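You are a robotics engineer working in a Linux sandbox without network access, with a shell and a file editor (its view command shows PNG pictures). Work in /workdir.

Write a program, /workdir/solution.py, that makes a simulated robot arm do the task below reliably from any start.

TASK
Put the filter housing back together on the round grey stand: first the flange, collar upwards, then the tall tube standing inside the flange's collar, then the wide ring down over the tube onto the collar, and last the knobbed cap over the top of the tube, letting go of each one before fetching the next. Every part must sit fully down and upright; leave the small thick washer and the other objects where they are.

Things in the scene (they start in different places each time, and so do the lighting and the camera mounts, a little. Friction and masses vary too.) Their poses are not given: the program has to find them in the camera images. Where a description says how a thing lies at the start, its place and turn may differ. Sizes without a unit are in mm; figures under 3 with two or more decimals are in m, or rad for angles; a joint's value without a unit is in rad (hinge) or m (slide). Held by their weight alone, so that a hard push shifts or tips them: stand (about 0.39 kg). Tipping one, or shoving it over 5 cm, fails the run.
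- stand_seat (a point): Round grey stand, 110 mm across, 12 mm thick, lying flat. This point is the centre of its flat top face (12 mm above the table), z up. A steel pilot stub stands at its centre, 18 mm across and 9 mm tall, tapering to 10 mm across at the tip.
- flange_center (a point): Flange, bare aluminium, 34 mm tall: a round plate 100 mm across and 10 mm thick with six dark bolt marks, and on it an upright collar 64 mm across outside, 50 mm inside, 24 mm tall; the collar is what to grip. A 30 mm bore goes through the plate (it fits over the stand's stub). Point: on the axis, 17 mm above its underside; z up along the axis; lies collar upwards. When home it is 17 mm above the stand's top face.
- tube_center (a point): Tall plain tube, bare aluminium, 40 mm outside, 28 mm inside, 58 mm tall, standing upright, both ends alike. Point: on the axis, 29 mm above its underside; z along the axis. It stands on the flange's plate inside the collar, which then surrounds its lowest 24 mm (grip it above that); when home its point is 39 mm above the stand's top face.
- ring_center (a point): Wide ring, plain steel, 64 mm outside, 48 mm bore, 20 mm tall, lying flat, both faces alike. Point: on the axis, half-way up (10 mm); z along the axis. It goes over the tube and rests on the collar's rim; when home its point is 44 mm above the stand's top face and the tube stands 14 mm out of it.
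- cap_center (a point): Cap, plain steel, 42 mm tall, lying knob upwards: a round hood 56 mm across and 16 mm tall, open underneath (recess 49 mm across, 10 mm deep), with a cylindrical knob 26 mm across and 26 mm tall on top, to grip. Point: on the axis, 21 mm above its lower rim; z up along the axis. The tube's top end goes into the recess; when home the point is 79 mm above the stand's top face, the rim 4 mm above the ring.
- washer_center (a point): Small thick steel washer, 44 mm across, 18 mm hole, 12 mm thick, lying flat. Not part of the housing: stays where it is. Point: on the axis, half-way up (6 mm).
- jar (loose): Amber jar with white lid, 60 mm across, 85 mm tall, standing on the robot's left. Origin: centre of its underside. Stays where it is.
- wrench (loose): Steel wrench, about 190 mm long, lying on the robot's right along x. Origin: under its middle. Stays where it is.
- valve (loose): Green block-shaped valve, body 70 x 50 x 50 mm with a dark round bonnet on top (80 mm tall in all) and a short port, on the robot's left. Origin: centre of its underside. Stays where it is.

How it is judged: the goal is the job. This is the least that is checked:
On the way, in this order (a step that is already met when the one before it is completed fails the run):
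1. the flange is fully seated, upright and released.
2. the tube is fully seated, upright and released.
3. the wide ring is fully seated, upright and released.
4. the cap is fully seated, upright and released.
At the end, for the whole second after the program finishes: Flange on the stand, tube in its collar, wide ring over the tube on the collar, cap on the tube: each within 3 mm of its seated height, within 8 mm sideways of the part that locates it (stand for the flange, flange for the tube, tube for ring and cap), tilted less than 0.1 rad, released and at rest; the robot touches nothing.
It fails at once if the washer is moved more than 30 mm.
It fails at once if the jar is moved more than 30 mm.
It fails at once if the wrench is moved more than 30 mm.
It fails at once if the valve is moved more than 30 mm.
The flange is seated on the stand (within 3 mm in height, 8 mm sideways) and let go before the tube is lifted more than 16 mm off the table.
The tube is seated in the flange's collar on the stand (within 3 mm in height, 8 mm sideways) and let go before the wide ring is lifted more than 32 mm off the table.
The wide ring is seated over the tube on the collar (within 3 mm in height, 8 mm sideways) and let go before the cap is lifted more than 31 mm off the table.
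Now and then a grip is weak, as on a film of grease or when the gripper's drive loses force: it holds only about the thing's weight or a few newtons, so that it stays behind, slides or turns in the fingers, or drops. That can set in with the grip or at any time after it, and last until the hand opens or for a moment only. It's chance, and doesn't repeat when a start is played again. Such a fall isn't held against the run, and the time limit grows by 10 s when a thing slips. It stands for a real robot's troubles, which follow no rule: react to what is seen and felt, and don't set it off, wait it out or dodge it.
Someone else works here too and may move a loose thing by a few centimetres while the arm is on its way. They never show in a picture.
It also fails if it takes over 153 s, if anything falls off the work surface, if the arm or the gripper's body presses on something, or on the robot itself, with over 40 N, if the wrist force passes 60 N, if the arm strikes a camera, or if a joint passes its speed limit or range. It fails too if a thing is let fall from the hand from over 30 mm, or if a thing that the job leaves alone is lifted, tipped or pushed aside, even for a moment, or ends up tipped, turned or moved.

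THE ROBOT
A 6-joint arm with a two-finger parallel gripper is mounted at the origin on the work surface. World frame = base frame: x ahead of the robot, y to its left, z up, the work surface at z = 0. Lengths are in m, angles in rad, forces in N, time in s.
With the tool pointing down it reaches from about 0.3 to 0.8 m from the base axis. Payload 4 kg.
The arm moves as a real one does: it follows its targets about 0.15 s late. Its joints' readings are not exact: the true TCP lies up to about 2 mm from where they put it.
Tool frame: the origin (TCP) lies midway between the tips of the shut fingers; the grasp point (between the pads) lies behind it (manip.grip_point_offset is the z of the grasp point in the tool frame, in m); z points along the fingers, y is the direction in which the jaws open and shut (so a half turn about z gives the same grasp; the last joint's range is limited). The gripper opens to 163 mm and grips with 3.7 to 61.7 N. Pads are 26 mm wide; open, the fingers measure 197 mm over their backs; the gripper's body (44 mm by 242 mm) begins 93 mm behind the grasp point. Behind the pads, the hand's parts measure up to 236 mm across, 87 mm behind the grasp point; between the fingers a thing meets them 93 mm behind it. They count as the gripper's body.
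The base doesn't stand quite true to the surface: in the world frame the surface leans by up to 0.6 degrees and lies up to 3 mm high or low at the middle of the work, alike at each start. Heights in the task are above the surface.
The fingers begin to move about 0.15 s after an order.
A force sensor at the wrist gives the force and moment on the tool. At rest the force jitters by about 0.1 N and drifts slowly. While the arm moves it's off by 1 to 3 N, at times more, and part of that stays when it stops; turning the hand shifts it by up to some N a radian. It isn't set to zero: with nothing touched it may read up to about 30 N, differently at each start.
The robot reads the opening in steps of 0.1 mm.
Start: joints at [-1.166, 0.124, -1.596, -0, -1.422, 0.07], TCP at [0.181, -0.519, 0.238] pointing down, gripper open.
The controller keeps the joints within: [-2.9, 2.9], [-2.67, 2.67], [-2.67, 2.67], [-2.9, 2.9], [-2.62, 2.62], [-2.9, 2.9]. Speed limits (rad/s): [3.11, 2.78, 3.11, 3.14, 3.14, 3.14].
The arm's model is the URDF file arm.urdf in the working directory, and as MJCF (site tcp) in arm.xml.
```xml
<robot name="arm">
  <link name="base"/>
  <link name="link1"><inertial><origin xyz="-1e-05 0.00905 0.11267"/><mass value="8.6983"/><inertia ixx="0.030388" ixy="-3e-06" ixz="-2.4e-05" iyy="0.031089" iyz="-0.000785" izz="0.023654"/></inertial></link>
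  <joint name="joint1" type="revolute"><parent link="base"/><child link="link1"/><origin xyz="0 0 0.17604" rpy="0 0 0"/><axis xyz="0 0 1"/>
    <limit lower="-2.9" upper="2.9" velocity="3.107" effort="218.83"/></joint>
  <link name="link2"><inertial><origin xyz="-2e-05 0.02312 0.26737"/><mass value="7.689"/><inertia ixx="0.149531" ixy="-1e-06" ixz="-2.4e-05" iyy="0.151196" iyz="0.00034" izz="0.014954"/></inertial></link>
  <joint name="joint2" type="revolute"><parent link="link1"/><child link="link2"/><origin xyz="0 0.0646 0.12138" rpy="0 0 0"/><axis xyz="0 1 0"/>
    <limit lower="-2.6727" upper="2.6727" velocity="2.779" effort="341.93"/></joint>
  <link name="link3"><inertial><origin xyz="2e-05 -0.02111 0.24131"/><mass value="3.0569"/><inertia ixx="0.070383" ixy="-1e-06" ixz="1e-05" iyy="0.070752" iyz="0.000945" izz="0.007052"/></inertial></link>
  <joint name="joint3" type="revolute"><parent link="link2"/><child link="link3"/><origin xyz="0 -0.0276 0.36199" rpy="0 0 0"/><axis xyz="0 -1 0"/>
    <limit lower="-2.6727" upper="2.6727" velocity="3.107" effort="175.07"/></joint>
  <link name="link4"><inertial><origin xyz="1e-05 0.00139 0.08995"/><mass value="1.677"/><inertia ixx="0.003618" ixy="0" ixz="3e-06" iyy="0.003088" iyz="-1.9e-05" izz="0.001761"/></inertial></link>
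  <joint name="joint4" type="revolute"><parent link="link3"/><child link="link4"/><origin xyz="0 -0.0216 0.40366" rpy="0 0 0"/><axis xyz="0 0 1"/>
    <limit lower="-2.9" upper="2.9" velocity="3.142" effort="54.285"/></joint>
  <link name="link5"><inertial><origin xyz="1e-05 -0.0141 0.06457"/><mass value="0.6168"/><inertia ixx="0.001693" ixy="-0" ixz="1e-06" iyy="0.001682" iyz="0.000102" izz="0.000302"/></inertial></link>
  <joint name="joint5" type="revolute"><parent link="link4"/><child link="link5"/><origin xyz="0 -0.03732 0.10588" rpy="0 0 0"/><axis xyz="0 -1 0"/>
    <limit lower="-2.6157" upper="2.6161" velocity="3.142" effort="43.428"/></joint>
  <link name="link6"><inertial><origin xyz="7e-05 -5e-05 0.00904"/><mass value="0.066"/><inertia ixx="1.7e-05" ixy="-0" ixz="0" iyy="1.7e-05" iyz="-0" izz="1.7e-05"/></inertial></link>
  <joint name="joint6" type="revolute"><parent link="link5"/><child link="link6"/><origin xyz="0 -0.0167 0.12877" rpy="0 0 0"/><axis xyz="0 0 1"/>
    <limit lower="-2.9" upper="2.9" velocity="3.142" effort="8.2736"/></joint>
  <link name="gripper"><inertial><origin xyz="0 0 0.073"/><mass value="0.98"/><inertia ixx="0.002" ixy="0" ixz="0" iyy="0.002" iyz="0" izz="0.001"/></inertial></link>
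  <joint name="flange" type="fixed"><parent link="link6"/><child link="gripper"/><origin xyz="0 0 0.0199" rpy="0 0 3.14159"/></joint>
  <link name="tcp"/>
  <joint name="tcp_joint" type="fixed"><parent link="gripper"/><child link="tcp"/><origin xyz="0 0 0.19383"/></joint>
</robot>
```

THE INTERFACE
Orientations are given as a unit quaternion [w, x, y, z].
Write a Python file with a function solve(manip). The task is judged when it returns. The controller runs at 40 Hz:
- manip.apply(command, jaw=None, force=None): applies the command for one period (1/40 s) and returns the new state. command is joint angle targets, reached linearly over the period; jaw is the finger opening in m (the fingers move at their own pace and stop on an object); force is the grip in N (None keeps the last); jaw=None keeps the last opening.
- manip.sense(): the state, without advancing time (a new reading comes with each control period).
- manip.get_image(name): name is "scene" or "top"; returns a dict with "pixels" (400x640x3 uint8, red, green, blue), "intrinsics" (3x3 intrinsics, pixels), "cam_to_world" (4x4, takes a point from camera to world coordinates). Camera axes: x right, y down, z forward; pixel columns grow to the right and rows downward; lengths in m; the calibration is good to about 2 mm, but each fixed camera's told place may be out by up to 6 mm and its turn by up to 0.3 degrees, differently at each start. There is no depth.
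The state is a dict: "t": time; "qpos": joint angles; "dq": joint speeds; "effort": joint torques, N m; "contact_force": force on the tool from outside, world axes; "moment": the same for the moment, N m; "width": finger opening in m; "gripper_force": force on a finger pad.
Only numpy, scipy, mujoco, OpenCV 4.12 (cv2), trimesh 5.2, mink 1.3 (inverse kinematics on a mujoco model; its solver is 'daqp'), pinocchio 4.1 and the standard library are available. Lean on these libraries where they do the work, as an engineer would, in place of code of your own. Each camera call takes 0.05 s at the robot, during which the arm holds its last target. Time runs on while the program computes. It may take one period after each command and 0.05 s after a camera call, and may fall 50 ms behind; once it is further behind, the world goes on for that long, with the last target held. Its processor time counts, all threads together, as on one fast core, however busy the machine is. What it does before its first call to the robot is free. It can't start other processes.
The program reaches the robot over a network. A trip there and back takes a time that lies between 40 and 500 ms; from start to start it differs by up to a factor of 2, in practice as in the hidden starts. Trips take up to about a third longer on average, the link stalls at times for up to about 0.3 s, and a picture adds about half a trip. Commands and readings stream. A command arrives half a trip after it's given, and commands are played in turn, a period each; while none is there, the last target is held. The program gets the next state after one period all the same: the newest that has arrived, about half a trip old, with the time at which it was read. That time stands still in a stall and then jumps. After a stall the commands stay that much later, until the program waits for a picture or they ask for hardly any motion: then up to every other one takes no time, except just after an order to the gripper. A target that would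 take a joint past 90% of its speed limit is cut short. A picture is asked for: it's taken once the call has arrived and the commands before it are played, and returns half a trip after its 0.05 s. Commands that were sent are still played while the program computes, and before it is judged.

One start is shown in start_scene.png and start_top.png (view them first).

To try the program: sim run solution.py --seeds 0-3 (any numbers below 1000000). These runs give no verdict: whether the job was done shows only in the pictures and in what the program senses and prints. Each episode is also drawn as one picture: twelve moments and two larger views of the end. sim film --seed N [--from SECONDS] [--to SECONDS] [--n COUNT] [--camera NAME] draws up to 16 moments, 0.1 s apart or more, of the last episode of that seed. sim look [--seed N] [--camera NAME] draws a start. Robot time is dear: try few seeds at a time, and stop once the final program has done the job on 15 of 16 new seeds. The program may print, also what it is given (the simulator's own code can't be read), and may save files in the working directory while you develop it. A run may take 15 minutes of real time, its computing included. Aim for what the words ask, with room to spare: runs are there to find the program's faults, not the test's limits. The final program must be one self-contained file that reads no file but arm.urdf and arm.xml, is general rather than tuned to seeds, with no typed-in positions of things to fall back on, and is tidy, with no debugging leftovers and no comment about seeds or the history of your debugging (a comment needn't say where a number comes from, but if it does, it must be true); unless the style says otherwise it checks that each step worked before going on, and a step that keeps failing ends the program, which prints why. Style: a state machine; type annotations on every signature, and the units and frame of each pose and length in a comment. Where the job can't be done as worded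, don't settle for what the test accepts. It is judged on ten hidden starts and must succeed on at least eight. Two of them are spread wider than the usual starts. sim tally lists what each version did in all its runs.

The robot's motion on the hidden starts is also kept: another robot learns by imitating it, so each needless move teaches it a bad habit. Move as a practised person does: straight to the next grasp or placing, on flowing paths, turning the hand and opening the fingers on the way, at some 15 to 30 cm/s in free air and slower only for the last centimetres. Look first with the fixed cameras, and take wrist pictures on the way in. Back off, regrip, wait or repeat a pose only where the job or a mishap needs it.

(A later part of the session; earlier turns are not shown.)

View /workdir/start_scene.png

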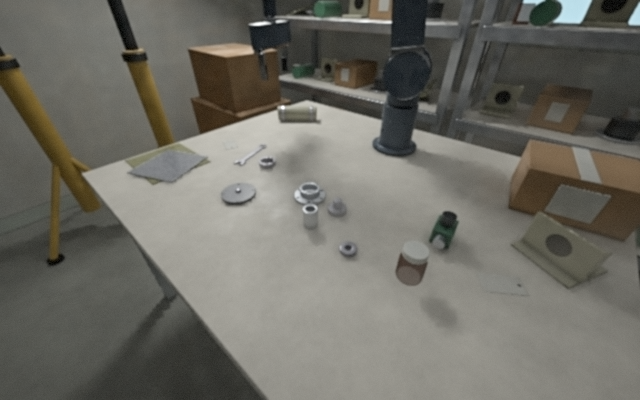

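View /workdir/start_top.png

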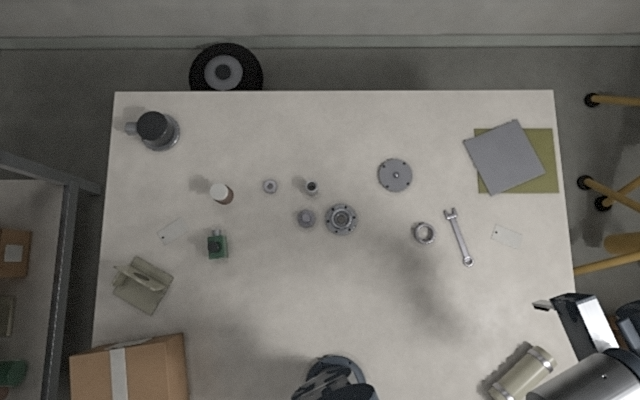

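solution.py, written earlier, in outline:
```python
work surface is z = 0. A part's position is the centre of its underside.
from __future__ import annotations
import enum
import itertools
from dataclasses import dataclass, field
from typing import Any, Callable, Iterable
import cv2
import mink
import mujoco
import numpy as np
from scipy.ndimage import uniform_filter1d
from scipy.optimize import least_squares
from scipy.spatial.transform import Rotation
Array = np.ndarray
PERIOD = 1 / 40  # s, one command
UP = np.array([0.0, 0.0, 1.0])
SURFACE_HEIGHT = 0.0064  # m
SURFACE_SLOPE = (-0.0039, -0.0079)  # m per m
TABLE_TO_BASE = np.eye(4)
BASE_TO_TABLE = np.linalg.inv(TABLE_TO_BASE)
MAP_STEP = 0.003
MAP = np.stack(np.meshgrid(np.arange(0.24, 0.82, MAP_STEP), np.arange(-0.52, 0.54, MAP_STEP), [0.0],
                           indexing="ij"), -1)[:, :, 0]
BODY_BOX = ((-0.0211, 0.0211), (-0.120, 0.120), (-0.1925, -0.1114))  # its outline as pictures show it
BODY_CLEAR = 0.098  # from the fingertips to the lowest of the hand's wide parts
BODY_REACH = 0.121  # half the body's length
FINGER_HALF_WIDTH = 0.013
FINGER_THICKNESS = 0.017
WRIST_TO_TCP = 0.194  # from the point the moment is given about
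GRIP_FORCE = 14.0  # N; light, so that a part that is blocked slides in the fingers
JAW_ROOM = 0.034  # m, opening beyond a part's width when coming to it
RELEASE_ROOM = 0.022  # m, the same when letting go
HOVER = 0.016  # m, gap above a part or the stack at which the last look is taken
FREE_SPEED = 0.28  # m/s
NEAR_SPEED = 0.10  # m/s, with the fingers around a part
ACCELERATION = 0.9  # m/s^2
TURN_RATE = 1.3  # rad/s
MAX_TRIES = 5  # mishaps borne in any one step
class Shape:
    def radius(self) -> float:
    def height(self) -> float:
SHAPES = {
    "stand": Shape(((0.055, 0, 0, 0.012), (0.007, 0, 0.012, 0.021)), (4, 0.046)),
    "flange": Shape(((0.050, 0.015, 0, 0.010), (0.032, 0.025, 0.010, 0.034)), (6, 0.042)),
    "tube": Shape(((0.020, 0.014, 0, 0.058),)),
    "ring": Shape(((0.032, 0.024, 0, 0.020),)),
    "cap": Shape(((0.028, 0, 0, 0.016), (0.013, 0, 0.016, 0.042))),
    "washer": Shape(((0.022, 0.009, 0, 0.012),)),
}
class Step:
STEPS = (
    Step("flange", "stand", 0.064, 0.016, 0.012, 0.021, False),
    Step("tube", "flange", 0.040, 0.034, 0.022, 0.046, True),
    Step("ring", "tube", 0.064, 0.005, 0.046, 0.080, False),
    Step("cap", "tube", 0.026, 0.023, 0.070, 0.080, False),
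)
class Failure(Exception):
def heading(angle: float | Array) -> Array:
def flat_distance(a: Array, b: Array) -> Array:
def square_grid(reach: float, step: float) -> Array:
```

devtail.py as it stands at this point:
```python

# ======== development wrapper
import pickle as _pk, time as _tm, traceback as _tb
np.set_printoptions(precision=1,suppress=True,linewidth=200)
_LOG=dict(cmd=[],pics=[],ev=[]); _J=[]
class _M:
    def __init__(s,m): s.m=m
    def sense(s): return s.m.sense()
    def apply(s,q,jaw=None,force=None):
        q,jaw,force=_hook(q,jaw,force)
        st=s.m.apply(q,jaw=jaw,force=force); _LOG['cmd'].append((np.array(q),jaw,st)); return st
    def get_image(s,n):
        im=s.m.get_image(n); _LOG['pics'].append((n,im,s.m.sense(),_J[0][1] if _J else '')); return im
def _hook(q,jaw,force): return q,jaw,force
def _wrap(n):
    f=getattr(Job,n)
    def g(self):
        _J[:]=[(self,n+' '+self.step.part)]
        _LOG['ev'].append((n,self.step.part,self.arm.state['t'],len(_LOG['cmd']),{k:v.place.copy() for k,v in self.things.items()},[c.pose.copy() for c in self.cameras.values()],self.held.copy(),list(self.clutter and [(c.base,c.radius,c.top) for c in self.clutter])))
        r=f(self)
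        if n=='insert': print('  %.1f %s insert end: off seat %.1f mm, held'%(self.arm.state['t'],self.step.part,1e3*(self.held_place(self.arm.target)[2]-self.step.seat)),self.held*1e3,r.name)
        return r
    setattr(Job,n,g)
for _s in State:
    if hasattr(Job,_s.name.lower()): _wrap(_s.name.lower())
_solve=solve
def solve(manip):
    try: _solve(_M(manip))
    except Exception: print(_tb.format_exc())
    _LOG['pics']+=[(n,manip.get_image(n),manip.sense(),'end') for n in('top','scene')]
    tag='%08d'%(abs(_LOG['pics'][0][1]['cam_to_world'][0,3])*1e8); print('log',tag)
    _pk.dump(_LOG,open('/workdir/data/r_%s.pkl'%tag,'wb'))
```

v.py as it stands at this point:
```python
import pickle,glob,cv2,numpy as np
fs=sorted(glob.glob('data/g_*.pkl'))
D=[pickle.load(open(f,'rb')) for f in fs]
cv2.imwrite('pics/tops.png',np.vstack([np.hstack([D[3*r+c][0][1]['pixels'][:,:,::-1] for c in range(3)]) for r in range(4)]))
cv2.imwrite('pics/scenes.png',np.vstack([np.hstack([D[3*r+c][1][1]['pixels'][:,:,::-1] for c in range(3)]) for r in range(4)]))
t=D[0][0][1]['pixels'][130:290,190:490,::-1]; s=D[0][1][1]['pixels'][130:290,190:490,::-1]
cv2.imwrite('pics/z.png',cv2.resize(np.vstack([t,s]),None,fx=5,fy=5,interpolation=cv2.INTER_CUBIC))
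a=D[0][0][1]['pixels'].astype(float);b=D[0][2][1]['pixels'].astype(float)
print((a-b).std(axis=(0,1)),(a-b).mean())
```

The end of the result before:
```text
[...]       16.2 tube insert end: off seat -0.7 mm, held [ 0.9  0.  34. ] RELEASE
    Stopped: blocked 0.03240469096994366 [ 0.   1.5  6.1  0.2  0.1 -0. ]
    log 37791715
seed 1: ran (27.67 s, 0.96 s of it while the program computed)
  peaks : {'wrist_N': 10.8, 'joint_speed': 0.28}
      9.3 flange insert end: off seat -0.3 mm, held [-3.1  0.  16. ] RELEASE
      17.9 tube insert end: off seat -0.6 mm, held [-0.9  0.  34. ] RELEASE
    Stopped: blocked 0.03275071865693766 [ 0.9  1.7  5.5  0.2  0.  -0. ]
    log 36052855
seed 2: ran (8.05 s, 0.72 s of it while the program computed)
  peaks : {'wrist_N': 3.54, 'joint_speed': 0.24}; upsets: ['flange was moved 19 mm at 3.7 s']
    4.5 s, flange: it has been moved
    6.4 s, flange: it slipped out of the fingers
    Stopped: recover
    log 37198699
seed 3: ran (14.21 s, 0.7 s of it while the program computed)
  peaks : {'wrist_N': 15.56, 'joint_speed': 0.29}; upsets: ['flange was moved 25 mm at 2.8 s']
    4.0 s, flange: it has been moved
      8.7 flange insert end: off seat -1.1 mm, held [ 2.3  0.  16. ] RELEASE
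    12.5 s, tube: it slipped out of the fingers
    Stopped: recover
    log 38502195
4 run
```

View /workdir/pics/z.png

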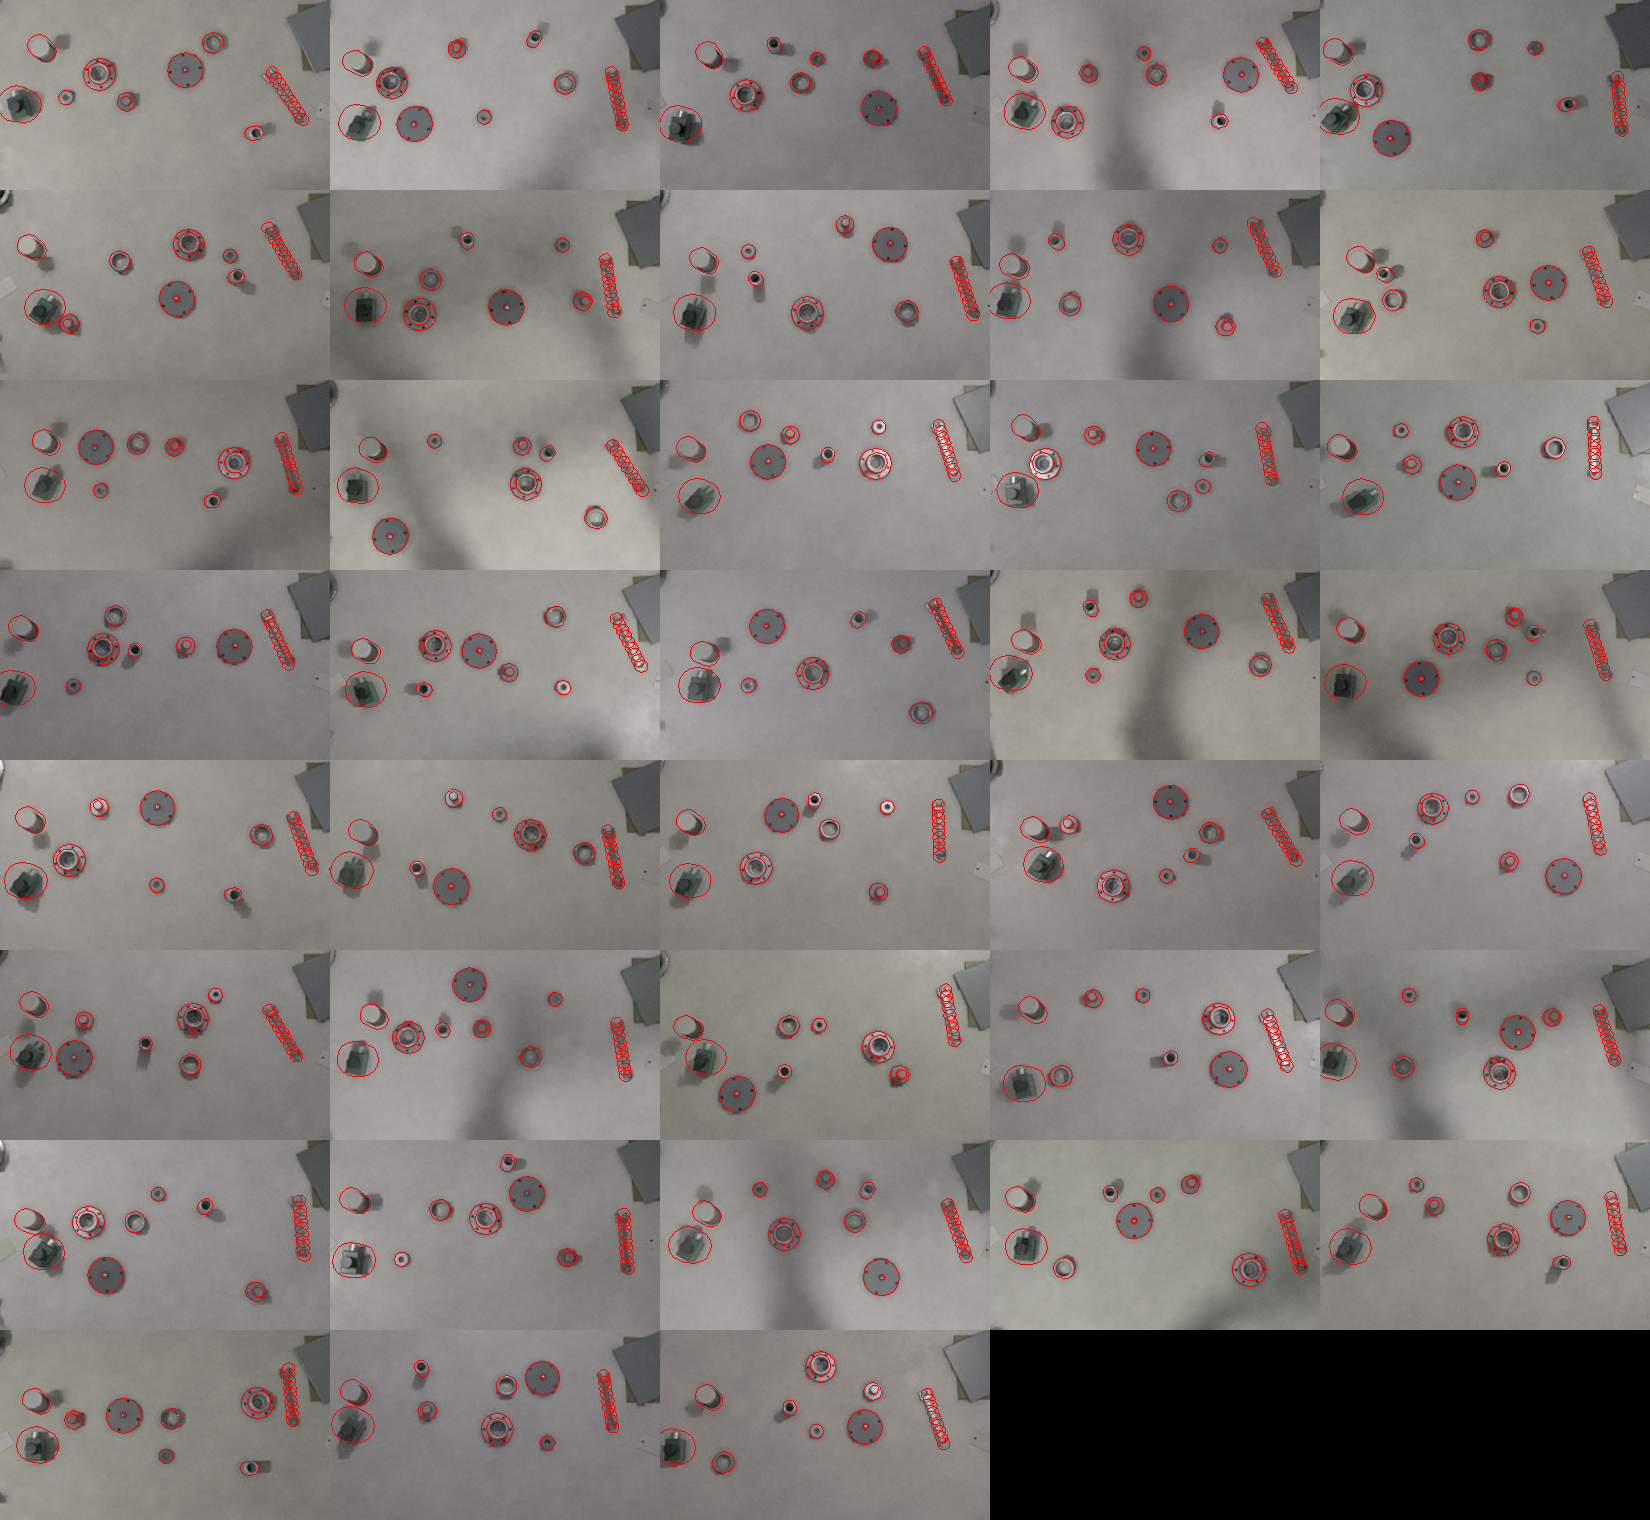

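```bash
cd /workdir; cat > lv.py <<'E'
import pickle,sys,cv2,numpy as np
import solution as S
from solution import *
np.set_printoptions(precision=1,suppress=True,linewidth=200)
class F:
    def sense(s): return dict(t=0,qpos=np.array([-1.166,.124,-1.596,0,-1.422,.07]),width=.163)
A=Arm(F())
def post(st): A.state=st; return A.posture()
def load(tag): return pickle.load(open('data/r_%s.pkl'%tag,'rb'))
if __name__=='__main__':
  L=load(sys.argv[1])
  if len(sys.argv)>2:
    a,b,st=map(float,sys.argv[2:5]); ev={e[3]:e[0] for e in L['ev']}
    for k,(q,jaw,s) in enumerate(L['cmd']):
        if a<=s['t']<=b and (k%st==0 or k in ev or jaw is not None):
            print('%.2f'%s['t'],post(dict(s,qpos=q)).tcp*1e3,post(s).tcp*1e3,'w %.1f g %.1f'%(s['width']*1e3,s['gripper_force']),s['contact_force'],s['moment']*100,jaw if jaw is not None else '',ev.get(k,''))
  else:
    for e in L['ev']: print(e[0],e[1],'%.2f'%e[2],{k[:2]:v[:2]*1e3 for k,v in e[4].items() if k in(e[1],'stand','flange','tube')})
    tiles=[]
    for n,im,s,lab in L['pics'][2:]:
        e=[e for e in L['ev'] if e[2]>=s['t']-1e-6] or L['ev'][-1:]; e=e[0]
        c=Camera(im,.5,0); c.pose=e[5][int(n=='scene')]; P=post(s); pic=Picture(c,im['pixels'],P)
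        for ce3 in ([P.tcp+[0,0,.03]]+([e[4]['stand']+[0,0,.03]] if lab[:5] in('grasp','recov','end') else [])):
            ce=np.round(c.project(ce3)); W=101
            z=cv2.resize(cv2.getRectSubPix(im['pixels'],(W,W),tuple(ce)),None,fx=3,fy=3,interpolation=cv2.INTER_CUBIC); m=lambda p:tuple(np.round((p-ce+W/2)*3-.5).astype(int))
            th=dict(e[4])
            if lab.startswith('aim'): th[lab[4:]]=P.hand_points(e[6])
            for k,p in th.items():
                for col in columns_of(SHAPES[k],p):
                    for u in c.project(col.points()[16:]): cv2.circle(z,m(u),0,(255,0,0),-1)
            for pt,nn,px in body_edges(pic): cv2.circle(z,m(px),2,(0,255,0),1); cv2.circle(z,m(c.project(pt)),0,(255,255,0),-1)
            cv2.putText(z,'%s %.1f'%(lab,s['t']),(2,12),0,.45,(255,255,0)); tiles.append(z)
    tiles+=[0*z]*(-len(tiles)%6)
    cv2.imwrite('pics/z.png',np.vstack([np.hstack(tiles[r:r+6]) for r in range(0,len(tiles),6)])[:,:,::-1])
E
python lv.py 37198699 4.5 8 2; python lv.py 38502195 10.8 13 2; python lv.py 37791715 20.5 24 3; python lv.py 37791715
```

View /workdir/pics/z.png

```text
4.60 [508.2 218.6  50. ] [507.5 217.3  51.4] w 98.0 g 0.0 [-0.3 -0.2 -7.4] [12.3 -1.2 -0.4]  grasp
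4.66 [508.9 218.3  49.9] [508.3 217.8  51.9] w 98.0 g 0.0 [-0.5 -0.2 -7.3] [12.7 -1.7 -0.6]  
4.71 [511.  217.5  49.7] [508.7 218.2  52.2] w 98.0 g 0.0 [-0.3 -0.6 -7.2] [12.8 -0.5 -0.5]  
4.75 [514.7 216.1  49. ] [508.8 218.4  52.2] w 98.0 g 0.0 [-0.3 -0.2 -7.5] [12.5 -0.8 -1. ]  
4.81 [519.1 214.5  48. ] [509.1 218.6  51.9] w 98.0 g 0.0 [-0.2  0.  -7.8] [11.5  0.8 -1. ]  
4.86 [523.6 212.8  46.3] [509.9 218.9  51.4] w 98.0 g 0.0 [-0.7 -0.1 -7.9] [13.5  3.2 -0.9]  
4.91 [527.3 211.4  43.9] [511.9 218.8  50.8] w 98.0 g 0.0 [-1.4 -0.1 -7.9] [14.9  4.2 -0.9]  
4.96 [528.8 210.9  39.8] [515.4 217.9  50. ] w 98.0 g 0.0 [-1.6 -0.1 -8. ] [14.1  1.3 -1.4]  
5.01 [528.8 210.9  35.1] [519.5 216.4  48.6] w 98.0 g 0.0 [-0.7 -0.4 -8.3] [12.9  0.1 -1. ]  
5.05 [528.8 210.9  30.1] [522.9 215.1  47. ] w 98.0 g 0.0 [-1.1 -0.2 -7.5] [11.  -2.6 -0.4]  
5.10 [528.8 210.9  25.1] [526.6 214.   44.1] w 98.0 g 0.0 [ 0.5 -0.8 -8.1] [11.3 -5.5 -0.6]  
5.16 [528.8 210.9  20.7] [528.7 212.8  39.2] w 98.0 g 0.0 [-0.2 -0.5 -7. ] [11.7 -5.4 -0.5]  
5.21 [528.8 210.9  17.7] [529.5 212.3  34.7] w 98.0 g 0.0 [-0.7 -0.7 -8.1] [10.  -1.6 -1.3]  
5.26 [528.8 210.9  16.3] [530.3 212.3  30.5] w 98.0 g 0.0 [ 0.1 -0.  -7.1] [12.  -2.5 -1.3]  
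5.31 [528.8 210.9  16. ] [530.5 212.3  26.2] w 98.0 g 0.0 [-0.5  0.4 -8.5] [12.6 -2.2 -0.6]  
5.33 [528.8 210.9  16. ] [530.4 212.2  24.8] w 98.0 g 0.0 [-0.1  0.1 -7.8] [12.4 -2.2 -0.8] 0.0 
5.36 [528.8 210.9  16. ] [530.  212.   22.1] w 98.0 g 0.0 [-0.8  0.3 -8. ] [11.8 -1.  -1.3]  
5.40 [528.8 210.9  16. ] [529.3 211.6  19.3] w 98.0 g 0.0 [-0.8  0.6 -7.9] [10.8  0.6 -1.1]  
5.74 [528.8 210.9  16. ] [528.9 211.   16.1] w 63.8 g 2.3 [-0.5 -1.2 -6.5] [51.3 12.3 -1.8]  
5.79 [528.8 210.9  16.2] [529.  211.1  16.1] w 63.4 g 13.8 [-0.9  0.  -7.6] [12.6  2.6 -0.6]  carry
5.85 [528.8 210.9  17. ] [529.  211.1  16.1] w 63.4 g 13.8 [-1.   0.  -7.3] [16.   4.1 -0.9]  
5.90 [528.8 210.9  19.3] [529.  211.1  16.1] w 63.4 g 13.8 [-1.   0.2 -7.3] [16.6  3.9 -1.4]  
5.95 [528.8 210.9  23.6] [529.  211.1  16.2] w 62.3 g 15.5 [-0.3  0.8 -7.4] [30.1 -7.6  1.7]  
6.00 [528.7 210.5  30.3] [529.  211.1  16.1] w 62.3 g 14.0 [-0.4  0.3 -8.2] [17.6 -3.6 -1.5]  
6.05 [528.4 207.9  38.9] [528.9 211.   16.6] w 62.3 g 14.0 [-0.6  0.5 -9.2] [18.6 -7.5 -1.6]  
6.09 [527.6 201.8  48.2] [528.  210.6  17.9] w 62.3 g 14.0 [ -0.7   0.1 -10. ] [16.4 -5.6 -0.1]  
6.15 [526.4 192.2  56.9] [526.4 209.6  21.8] w 62.3 g 14.0 [ -0.7   1.2 -10.5] [21.4 -1.2 -1.3]  
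6.19 [525.  180.6  64.3] [525.6 208.4  26.3] w 62.2 g 14.0 [ -1.2   0.6 -10.5] [25.4  1.8 -1.1]  
6.25 [523.4 168.   70.3] [525.8 205.3  35.9] w 54.1 g 0.0 [-1.4  0.4 -8.4] [24.9  3.8 -1.2]  
6.30 [522.1 157.5  74.4] [527.3 200.4  46.2] w 34.4 g 0.0 [ 0.5  0.9 -7.8] [22.6 -2.4 -1. ]  
6.35 [521.2 150.1  76.9] [528.2 192.7  56.3] w 15.1 g 0.0 [-0.4  2.8 -7.1] [21.1 -3.9 -1.2]  
6.40 [520.6 146.   78.3] [527.9 182.6  64.9] w 5.3 g 0.0 [-0.9 -0.1 -7.3] [13.9 -2.1 -0.6]  
10.82 [ 525.6 -221.3   70.9] [ 524.7 -219.6   74.4] w 74.0 g 0.0 [ 2.8 -0.7  0.2] [-0.2 -3.2  2.5]  
10.88 [ 525.9 -220.8   67. ] [ 525.  -219.9   74.6] w 74.0 g 0.0 [ 2.9 -0.9  0.2] [-0.6 -2.4  2.1]  
10.93 [ 526.1 -220.3   62.1] [ 525.4 -220.3   74.8] w 74.0 g 0.0 [ 2.5 -0.6  0.6] [-0.4 -2.5  1.9]  
10.97 [ 526.1 -220.3   57.1] [ 526.  -220.7   74.7] w 74.0 g 0.0 [ 3.  -0.7  0.4] [-0.6 -2.9  2.6]  
11.03 [ 526.1 -220.3   52.1] [ 526.9 -221.    73.7] w 74.0 g 0.0 [ 2.6 -0.9  0.8] [-0.3 -2.9  2.7]  
11.07 [ 526.1 -220.3   47.1] [ 528.1 -221.4   71.6] w 74.0 g 0.0 [ 2.7 -0.3 -0. ] [ 0.1 -3.1  3.1]  
11.12 [ 526.1 -220.3   42.2] [ 529.2 -221.7   68.1] w 74.0 g 0.0 [ 3.3 -0.3  0.2] [-1.3 -5.3  2.5]  
11.18 [ 526.1 -220.3   37.9] [ 529.4 -221.7   63.3] w 74.0 g 0.0 [ 3.3 -0.4  0.3] [-1.  -5.6  2.3]  
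11.22 [ 526.1 -220.3   35.2] [ 528.7 -221.4   57.3] w 74.0 g 0.0 [ 2.6 -0.6  1. ] [-0.5 -4.4  2. ]  
11.28 [ 526.1 -220.3   34.2] [ 527.6 -220.9   51.1] w 74.0 g 0.0 [ 2.9 -0.6 -0.6] [-0.1 -3.8  2.5]  
11.32 [ 526.1 -220.3   34. ] [ 526.6 -220.5   45.1] w 74.0 g 0.0 [ 2.5 -0.6 -0.6] [ 0.5 -3.8  2.6]  
11.35 [ 526.1 -220.3   34. ] [ 526.2 -220.4   42.4] w 74.0 g 0.0 [ 2.6 -0.4 -0. ] [-0.2 -2.   2.8] 0.0 
11.38 [ 526.1 -220.3   34. ] [ 525.8 -220.2   40.1] w 74.0 g 0.0 [ 3.3 -0.4  0. ] [ 0.5 -3.1  2.3]  
11.43 [ 526.1 -220.3   34. ] [ 525.3 -220.    36.3] w 74.0 g 0.0 [ 2.9 -0.7 -0.6] [ 0.  -3.2  2.5]  
11.83 [ 526.1 -220.3   34.2] [ 526.  -220.4   33.5] w 39.4 g 14.0 [ 2.6 -1.  -0.7] [-0.2 -1.7  2.5]  carry
11.88 [ 526.1 -220.3   35. ] [ 526.  -220.4   33.5] w 39.4 g 14.0 [ 2.8 -0.8 -0.4] [ 0.  -4.   1.3]  
11.93 [ 526.1 -220.3   37.3] [ 526.  -220.4   33.5] w 39.4 g 14.0 [ 2.8 -0.9 -0.6] [ 0.6 -3.8  1.6]  
11.98 [ 526.1 -220.3   41.6] [ 526.  -220.4   33.5] w 38.9 g 13.8 [ 2.5 -0.7 -0.1] [2.1 3.6 7.7]  
12.03 [ 526.1 -220.2   48.4] [ 526.1 -220.4   33.6] w 38.9 g 11.2 [ 2.6 -0.8 -1.4] [ 0.6 -2.2  2.4]  
12.08 [ 525.6 -218.9   57.2] [ 526.3 -220.5   34.1] w 38.9 g 10.9 [ 2.7 -0.8 -1.4] [ 0.2 -1.7  2.7]  
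12.12 [ 524.2 -215.5   67.8] [ 526.1 -220.5   35.1] w 38.9 g 10.8 [ 3.7 -0.8 -1.4] [ -2.3 -10.6   2.9]  
12.18 [ 521.7 -209.2   78.9] [ 524.4 -219.9   37.9] w 38.9 g 10.8 [ 2.7 -1.3 -1.4] [-1.  -6.6  2.5]  
12.23 [ 518.2 -200.3   88.9] [ 522.7 -219.4   42.4] w 38.9 g 10.8 [ 2.9 -1.3 -1.9] [-0.3 -5.   2.3]  
12.28 [ 514.  -189.8   97.1] [ 521.7 -218.8   49.7] w 38.9 g 10.8 [ 2.  -1.1 -1.2] [-5.5 -3.7  2.2]  
12.33 [ 509.5 -178.4  103.8] [ 521.3 -216.9   59.4] w 33.2 g 0.0 [ 2.4 -2.  -0.3] [-5.7  0.6  2.3]  
12.38 [ 505.6 -168.6  108.2] [ 521.6 -213.2   71.4] w 14.2 g 0.0 [ 3.2 -1.  -0.2] [-9.9 -7.8  2. ]  
12.43 [ 502.9 -161.7  110.7] [ 521.2 -207.    83.4] w 4.9 g 0.0 [ 3.3 -1.5  0.1] [-7.9 -9.4  1. ]  
12.48 [ 501.3 -157.8  112. ] [ 519.1 -198.4   93.9] w 1.7 g 0.0 [ 4.1 -1.7  0.8] [-5.4 -8.1  1.9]  
20.56 [597.9 -86.  101. ] [591.3 -92.3  99.9] w 64.2 g 14.0 [  5.7   3.6 -11.2] [16.6 -8.5  5.6]  
20.63 [597.9 -86.   99.3] [594.5 -88.8  99.4] w 64.2 g 14.0 [  6.1   3.4 -11.6] [ 21.5 -12.6   6.5]  
20.71 [597.9 -86.   95.7] [597.3 -86.7  99.6] w 64.2 g 14.0 [  6.5   4.1 -11.2] [ 22.  -17.9   5.9]  
20.79 [597.9 -86.   92.2] [598.1 -86.   99.3] w 64.2 g 14.0 [  5.9   3.7 -10.3] [ 19.5 -14.4   6.5]  
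20.86 [597.9 -86.   89.8] [598.  -85.9  98.6] w 64.2 g 14.0 [  5.4   3.4 -10.4] [17.8 -5.9  5.1]  
20.93 [597.9 -86.   88.1] [599.4 -86.   97.1] w 64.2 g 14.0 [  5.8   3.5 -10.9] [ 18.8 -14.4   5.8]  
21.02 [597.9 -86.   87. ] [599.5 -86.   93.7] w 64.2 g 14.0 [  6.1   3.9 -10.6] [ 18.5 -15.1   6.5]  
21.08 [597.9 -86.   86.1] [598.6 -85.9  90.7] w 64.2 g 14.0 [  6.3   3.2 -10.8] [ 18.4 -12.8   6.2]  
21.17 [597.9 -86.   85.2] [597.9 -85.8  88. ] w 64.2 g 14.0 [  6.2   3.8 -10.6] [ 18.6 -11.2   6.4]  
21.23 [597.9 -86.   84.3] [597.8 -85.8  86.8] w 64.2 g 14.0 [  6.3   3.6 -10.5] [ 17.5 -12.4   5.9]  
21.31 [597.9 -86.   83.4] [598.  -85.8  86.1] w 64.2 g 14.0 [  5.6   4.1 -10.8] [ 19.3 -12.2   6.4]  
21.38 [597.9 -86.   82.2] [598.2 -85.8  85.4] w 64.2 g 14.0 [  5.9   3.9 -10.4] [ 17.6 -13.9   6.4]  
21.46 [597.9 -86.   80.8] [598.2 -85.8  84.5] w 64.2 g 14.0 [  5.8   4.2 -10.8] [ 19.9 -13.    6.8]  
21.54 [597.9 -86.   78.9] [598.2 -85.8  83.4] w 64.2 g 14.0 [ 5.7  5.1 -5.1] [40.6  4.3  3.9]  
survey flange 0.00 {}
approach flange 0.00 {'st': array([589.7, -97.9]), 'fl': array([578.6, 173.1]), 'tu': array([ 391.2, -297.5])}
grasp flange 4.51 {'st': array([591.8, -94.6]), 'fl': array([580.5, 176.3]), 'tu': array([ 393.6, -293.7])}
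carry flange 5.68 {'st': array([589.6, -94.9]), 'fl': array([578.9, 174.8]), 'tu': array([ 391.9, -295.5])}
aim flange 7.23 {'st': array([589.6, -94.9]), 'fl': array([578.9, 174.8]), 'tu': array([ 391.9, -295.5])}
insert flange 7.39 {'st': array([589.6, -94.9]), 'fl': array([578.9, 174.8]), 'tu': array([ 391.9, -295.5])}
release flange 9.13 {'st': array([589.6, -94.9]), 'fl': array([578.9, 174.8]), 'tu': array([ 391.9, -295.5])}
approach tube 9.41 {'st': array([589.6, -94.9]), 'fl': array([589.6, -94.9]), 'tu': array([ 391.9, -295.5])}
grasp tube 11.29 {'st': array([589.6, -94.9]), 'fl': array([589.6, -94.9]), 'tu': array([ 391.3, -295.3])}
carry tube 12.37 {'st': array([589.5, -95.3]), 'fl': array([589.3, -95.4]), 'tu': array([ 391.6, -296.4])}
aim tube 14.00 {'st': array([589.5, -95.3]), 'fl': array([589.3, -95.4]), 'tu': array([ 391.6, -296.4])}
insert tube 14.14 {'st': array([589.5, -95.3]), 'fl': array([589.3, -95.4]), 'tu': array([ 391.6, -296.4])}
release tube 16.23 {'st': array([589.5, -95.3]), 'fl': array([589.3, -95.4]), 'tu': array([ 391.6, -296.4])}
approach ring 16.49 {'st': array([589.5, -95.3]), 'fl': array([589.3, -95.4]), 'tu': array([589.3, -95.4]), 'ri': array([ 676.8, -185. ])}
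grasp ring 17.93 {'st': array([589.5, -95.3]), 'fl': array([589.3, -95.4]), 'tu': array([589.3, -95.4]), 'ri': array([ 675.6, -186.2])}
carry ring 18.91 {'st': array([589.7, -95.6]), 'fl': array([589.3, -95.4]), 'tu': array([589.3, -95.4]), 'ri': array([ 676.4, -186. ])}
aim ring 20.05 {'st': array([589.7, -95.6]), 'fl': array([589.3, -95.4]), 'tu': array([589.3, -95.4]), 'ri': array([ 676.4, -186. ])}
insert ring 20.21 {'st': array([598.3, -86. ]), 'fl': array([597.9, -85.8]), 'tu': array([597.9, -85.8]), 'ri': array([ 676.4, -186. ])}
```

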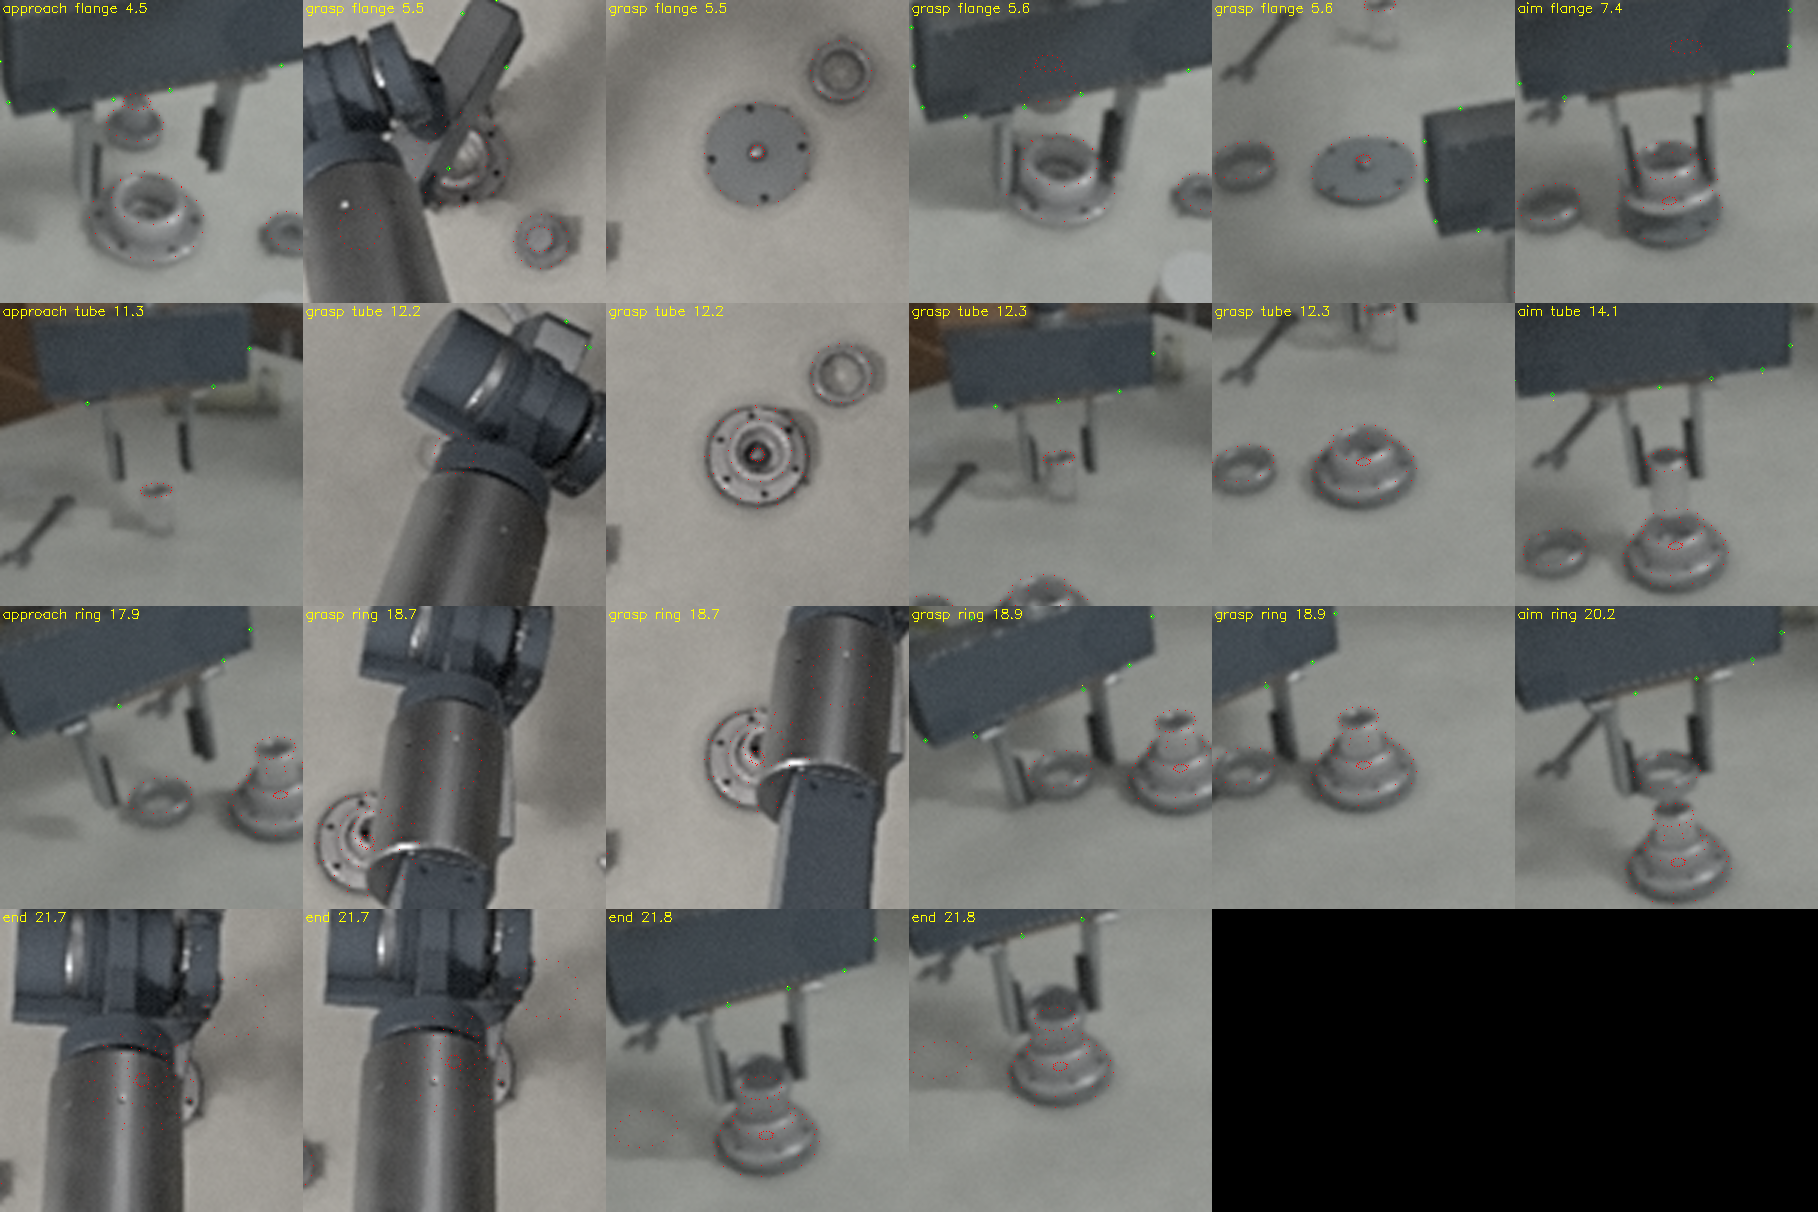

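```bash
cd /workdir; cat > t.py <<'E'
from lv import *
import glob
from scipy.optimize import least_squares
np.set_printoptions(precision=3,suppress=True,linewidth=200)
for tag in ('37791715','36052855','38502195','37198699'):
    L=load(tag)
    for e in L['ev']:
        if e[0]=='carry': print(tag,e[1],' '.join('%.1f/%.0f'%(s['width']*1e3,s['gripper_force']) for q,j,s in L['cmd'][e[3]-1:e[3]+30:2]))
# per-joint lag on long free moves
for tag in ('37791715','36052855'):
    L=load(tag); ev=L['ev']
    for e,n in zip(ev,ev[1:]):
        if e[0] in('approach','carry'):
            C=L['cmd'][e[3]:n[3]]; Q=np.array([c[0] for c in C]); M=np.array([c[2]['qpos'] for c in C]); t=np.array([c[2]['t'] for c in C]); tc=np.arange(len(C))*.025; tc+=np.median(t-tc)
            out=[]
            for j in range(6):
                lags=np.arange(0,.4,.002); err=[np.sqrt(np.mean((np.interp(t-l,tc,Q[:,j])-M[:,j])**2)) for l in lags]; k=np.argmin(err); out.append('%.3f(%.1f/%4.0f)'%(lags[k],err[k]*1e3,np.ptp(Q[:,j])*1e3))
            print(e[0][:3],e[1][:4],*out)
L=load('37791715'); e=[e for e in L['ev'] if e[0]=='insert'][1]
for q,j,s in L['cmd'][e[3]:e[3]+80:2]: print('%.2f'%s['t'],((q-L['cmd'][e[3]][0])*1e3).round(1),((s['qpos']-L['cmd'][e[3]][0])*1e3).round(1),((post(s).tcp-post(dict(s,qpos=q)).tcp)*1e3).round(1),s['contact_force'].round(1))
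E
python t.py
```

```text
37791715 flange 62.6/14 62.6/14 62.6/14 62.6/14 62.6/14 62.6/14 62.6/14 62.6/14 62.6/14 62.6/14 62.6/14 62.6/14 62.6/14 62.6/14 62.6/14 62.6/14
37791715 tube 40.2/14 40.2/14 40.2/14 40.2/14 40.2/14 40.2/14 40.2/14 40.2/14 40.2/14 40.2/14 40.2/14 40.2/14 40.2/14 40.2/14 40.2/14 40.2/14
37791715 ring 64.2/14 64.2/14 64.2/14 64.2/14 64.2/14 64.2/14 64.2/14 64.2/14 64.2/14 64.2/14 64.2/14 64.2/14 64.2/14 64.2/14 64.2/14 64.2/14
36052855 flange 98.0/0 64.4/14 64.4/14 64.4/14 64.4/14 64.4/14 64.4/14 64.4/14 64.4/14 64.4/14 64.4/14 64.4/14 64.4/14 64.4/14 64.4/14 64.4/14
36052855 tube 74.0/0 40.0/14 40.0/14 40.0/14 40.0/14 40.0/14 40.0/14 40.0/14 40.0/14 40.0/14 40.0/14 40.0/14 40.0/14 40.0/14 40.0/14 40.0/14
36052855 ring 98.0/0 63.8/14 63.8/14 63.8/14 63.8/14 63.8/14 63.8/14 63.8/14 63.8/14 63.8/14 63.8/14 63.8/14 63.8/14 63.8/14 63.8/14 63.8/14
38502195 flange 98.0/0 63.5/14 63.5/14 63.5/14 63.5/14 63.5/14 63.5/14 63.5/14 63.5/14 63.5/14 63.5/14 63.5/14 63.5/14 63.5/14 63.5/14 63.5/14
38502195 tube 74.0/0 39.4/14 39.4/14 39.4/14 38.9/12 38.9/11 38.9/11 38.9/11 38.9/11 38.9/11 38.6/11 23.4/0 8.4/0 3.5/0 1.0/0
37198699 flange 63.4/14 63.4/14 63.4/14 63.4/14 62.3/14 62.3/14 62.3/14 62.3/14 62.3/14 61.8/14 47.5/0 24.5/0 10.7/0 3.1/0
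app flan 0.214(1.3/1520) 0.224(4.2/ 667) 0.222(4.1/ 420) 0.398(1.8/   2) 0.216(1.9/ 309) 0.212(3.1/2351)
car flan 0.218(1.0/ 448) 0.218(5.0/ 140) 0.268(2.4/  35) 0.398(1.2/   2) 0.218(1.7/ 110) 0.212(2.8/ 437)
app tube 0.264(1.3/ 474) 0.260(1.8/ 356) 0.280(1.9/ 317) 0.394(0.2/   1) 0.268(2.0/ 112) 0.262(2.6/ 507)
car tube 0.226(1.7/ 472) 0.230(2.4/ 270) 0.224(1.3/ 372) 0.398(0.8/   2) 0.216(2.4/ 212) 0.214(3.0/ 507)
app ring 0.290(1.1/ 119) 0.286(1.1/ 325) 0.272(2.5/ 364) 0.166(0.1/   0) 0.272(1.8/ 132) 0.270(10.0/ 622)
car ring 0.238(1.0/ 120) 0.210(0.9/ 375) 0.222(2.5/ 322) 0.000(0.2/   1) 0.216(2.6/ 120) 0.212(4.7/ 362)
app flan 0.232(1.4/1725) 0.240(4.3/ 864) 0.240(3.8/ 619) 0.398(2.1/   4) 0.234(1.9/ 275) 0.230(1.9/ 599)
car flan 0.398(0.7/  14) 0.230(1.1/ 431) 0.232(2.8/ 468) 0.000(0.1/   0) 0.238(2.4/  89) 0.264(0.3/  25)
app tube 0.244(1.6/ 729) 0.244(1.7/ 563) 0.238(1.5/ 747) 0.398(1.4/   4) 0.234(1.8/ 278) 0.232(4.3/1332)
car tube 0.242(1.3/ 736) 0.226(1.9/ 648) 0.238(2.0/ 689) 0.398(1.6/   4) 0.240(2.1/ 126) 0.232(1.9/ 722)
app ring 0.238(1.4/ 934) 0.244(2.5/ 437) 0.238(2.0/ 324) 0.398(2.5/   5) 0.236(2.2/ 169) 0.232(2.8/ 971)
car ring 0.240(1.4/ 936) 0.228(4.1/ 495) 0.244(2.1/ 285) 0.398(2.1/   5) 0.236(1.6/ 226) 0.232(2.2/ 971)
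14.17 [0. 0. 0. 0. 0. 0.] [-3.5 -3.6 -1.9 -1.6 -4.4 -1.9] [-2.2 -2.4  1.3] [  7.    2.7 -10.2]
14.22 [-0.   1.5 -1.1 -0.   2.6  0. ] [-3.  -3.4 -1.9 -1.6 -3.  -1.1] [-1.7 -2.2  2.6] [  7.1   2.2 -10. ]
14.27 [-0.1  4.  -3.  -0.   7.   0. ] [-2.6 -3.4 -1.9 -1.6 -2.1 -0.7] [-1.3 -2.   5. ] [  6.7   2.1 -10. ]
14.32 [-0.1  6.7 -4.9 -0.  11.6  0. ] [-2.3 -3.4 -1.9 -1.6 -1.2 -0.4] [-1.  -1.8  7.5] [ 6.6  2.4 -9.9]
14.37 [-0.1  9.1 -6.6 -0.1 15.7  0. ] [-1.9 -3.2 -1.9 -1.6  0.6 -0.3] [-0.4 -1.6  9.6] [ 6.8  2.3 -9.7]
14.43 [-0.1 10.9 -7.9 -0.1 18.8  0. ] [-1.5 -1.7 -1.9 -1.6  4.2 -0.2] [ 0.6 -1.4 10.5] [ 6.7  2.2 -9.8]
14.47 [-0.2 12.4 -8.9 -0.1 21.3  0. ] [-1.1  0.8 -1.9 -1.6  8.  -0.1] [ 1.5 -1.3 10.3] [ 7.1  2.3 -9.7]
14.52 [-0.2 13.6 -9.7 -0.1 23.2  0.1] [-0.9  3.4 -1.9 -1.6 11.3 -0.1] [ 2.1 -1.2  9.8] [ 7.3  2.7 -9.4]
14.57 [ -0.2  14.5 -10.2  -0.1  24.7   0.1] [-0.7  6.7 -2.6 -1.5 14.9 -0. ] [ 2.3 -1.1  8.3] [ 7.2  1.8 -9.7]
14.62 [ -0.2  15.2 -10.7  -0.1  25.9   0.1] [-0.6  9.7 -4.2 -1.  17.9 -0. ] [ 1.9 -0.7  6.4] [  7.1   2.1 -10.2]
14.68 [ -0.2  15.8 -11.1  -0.1  27.    0.1] [-0.5 12.4 -6.5 -0.7 20.7  0. ] [ 1.1 -0.5  4.3] [  7.2   2.7 -10.5]
14.72 [ -0.2  16.5 -11.6  -0.1  28.1   0.1] [-0.4 13.7 -8.  -0.6 22.3  0. ] [ 0.6 -0.4  3.4] [  6.8   2.2 -10.3]
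14.77 [ -0.2  17.2 -12.   -0.1  29.2   0.1] [-0.3 14.7 -9.3 -0.5 23.9  0. ] [ 0.2 -0.2  2.8] [ 7.1  2.6 -9.9]
14.82 [ -0.2  17.8 -12.4  -0.1  30.3   0.1] [ -0.3  15.2 -10.1  -0.5  25.3   0. ] [ 0.1 -0.2  2.7] [ 7.   2.4 -9.9]
14.87 [ -0.2  18.5 -12.9  -0.1  31.4   0.1] [ -0.3  15.6 -10.5  -0.4  26.5   0. ] [ 0.2 -0.2  2.8] [  7.    2.2 -10.1]
14.92 [ -0.2  19.2 -13.3  -0.1  32.5   0.1] [ -0.2  16.1 -10.9  -0.4  27.7   0.1] [ 0.4 -0.1  3. ] [  7.3   2.  -10.1]
14.97 [ -0.3  20.1 -13.9  -0.1  34.    0.1] [ -0.2  16.6 -11.3  -0.3  28.9   0.1] [ 0.4 -0.1  3.3] [ 7.   2.4 -9.7]
15.02 [ -0.3  21.3 -14.6  -0.1  35.9   0.1] [ -0.2  17.2 -11.8  -0.3  30.    0.1] [ 0.4 -0.1  3.8] [  6.9   2.2 -10.2]
15.07 [ -0.3  22.  -15.   -0.1  36.9   0.1] [ -0.2  18.  -12.3  -0.2  31.1   0.1] [ 0.3 -0.1  3.6] [ 6.8  2.4 -9.6]
15.12 [ -0.3  23.8 -16.1  -0.2  39.9   0.1] [ -0.2  18.8 -12.9  -0.2  32.4   0.1] [ 0.2 -0.1  4.5] [ 6.8  2.5 -9.6]
15.17 [ -0.3  26.7 -17.8  -0.2  44.5   0.1] [ -0.2  19.8 -13.6  -0.2  33.9   0.1] [ 0.2 -0.   6.1] [ 6.5  2.5 -9.8]
15.22 [ -0.4  29.6 -19.4  -0.2  49.    0.1] [ -0.2  21.  -14.3  -0.2  35.6   0.1] [ 0.1 -0.   7.5] [ 7.   2.4 -9.7]
15.27 [ -0.4  32.5 -21.1  -0.2  53.6   0.1] [ -0.2  22.  -14.9  -0.2  37.3   0.1] [ 0.2 -0.   9.1] [ 6.9  2.3 -9.8]
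15.32 [ -0.4  35.5 -22.6  -0.2  58.1   0.1] [ -0.2  23.6 -15.9  -0.2  40.5   0.1] [ 0.3  0.  10.2] [ 6.9  2.2 -9.9]
15.37 [ -0.5  38.4 -24.2  -0.3  62.6   0.1] [ -0.2  25.9 -17.3  -0.2  44.4   0.1] [ 0.4  0.  10.7] [  7.2   2.  -10. ]
15.43 [ -0.5  40.6 -25.3  -0.3  65.8   0.2] [ -0.2  29.2 -19.2  -0.2  49.2   0.1] [0.3 0.1 9.6] [ 7.7  2.4 -9.7]
15.47 [ -0.5  42.  -26.   -0.3  68.    0.2] [ -0.2  31.8 -20.7  -0.2  52.8   0.1] [0.1 0.1 8.5] [  6.8   2.5 -10.1]
15.53 [ -0.5  43.  -26.4  -0.3  69.4   0.2] [ -0.2  35.6 -22.7  -0.2  57.9   0.1] [-0.1  0.1  6.2] [  7.    2.1 -10.4]
15.57 [ -0.5  43.6 -26.8  -0.3  70.4   0.2] [ -0.2  38.  -24.   -0.2  61.1   0.1] [-0.3  0.2  4.6] [  7.5   2.  -10.2]
15.62 [ -0.5  44.1 -27.   -0.3  71.    0.2] [ -0.2  40.5 -25.2  -0.2  64.2   0.1] [-0.5  0.2  2.9] [ 8.1  2.4 -9.8]
15.67 [ -0.5  44.4 -27.1  -0.3  71.6   0.2] [ -0.2  42.3 -26.   -0.2  66.6   0.2] [-0.5  0.2  1.8] [  7.7   2.5 -10.7]
15.72 [ -0.5  44.7 -27.3  -0.3  72.    0.2] [ -0.2  43.4 -26.5  -0.2  68.3   0.2] [-0.5  0.2  1.2] [ 7.6  2.7 -9.9]
15.77 [ -0.5  45.  -27.4  -0.3  72.4   0.2] [ -0.2  43.9 -26.7  -0.2  69.6   0.2] [-0.3  0.2  1. ] [  7.3   2.6 -10.1]
15.82 [ -0.5  45.3 -27.5  -0.3  72.8   0.2] [ -0.2  44.1 -26.8  -0.2  70.6   0.2] [-0.   0.2  1. ] [  7.    2.6 -10.2]
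15.87 [ -0.6  45.5 -27.7  -0.3  73.2   0.2] [ -0.2  44.2 -26.9  -0.2  71.2   0.2] [0.1 0.2 1.2] [  7.    2.7 -10.1]
15.93 [ -0.6  45.8 -27.8  -0.3  73.5   0.2] [ -0.2  44.3 -27.   -0.2  71.9   0.2] [0.2 0.2 1.2] [  7.    2.8 -10.2]
15.97 [ -0.6  46.  -27.9  -0.3  73.9   0.2] [ -0.2  44.4 -27.1  -0.2  72.3   0.2] [0.3 0.2 1.3] [  7.    2.9 -10.1]
16.02 [ -0.6  46.3 -28.   -0.3  74.3   0.2] [ -0.2  44.8 -27.3  -0.2  72.7   0.2] [0.2 0.2 1.2] [ 7.1  2.5 -9.9]
16.07 [ -0.6  46.5 -28.1  -0.3  74.6   0.2] [ -0.2  45.  -27.5  -0.2  73.1   0.2] [0.2 0.2 1.1] [  7.1   2.5 -10. ]
16.12 [ -0.6  46.7 -28.2  -0.3  75.    0.2] [ -0.2  45.4 -27.7  -0.2  73.4   0.2] [0.1 0.2 1.1] [ 7.   2.7 -9.9]
```

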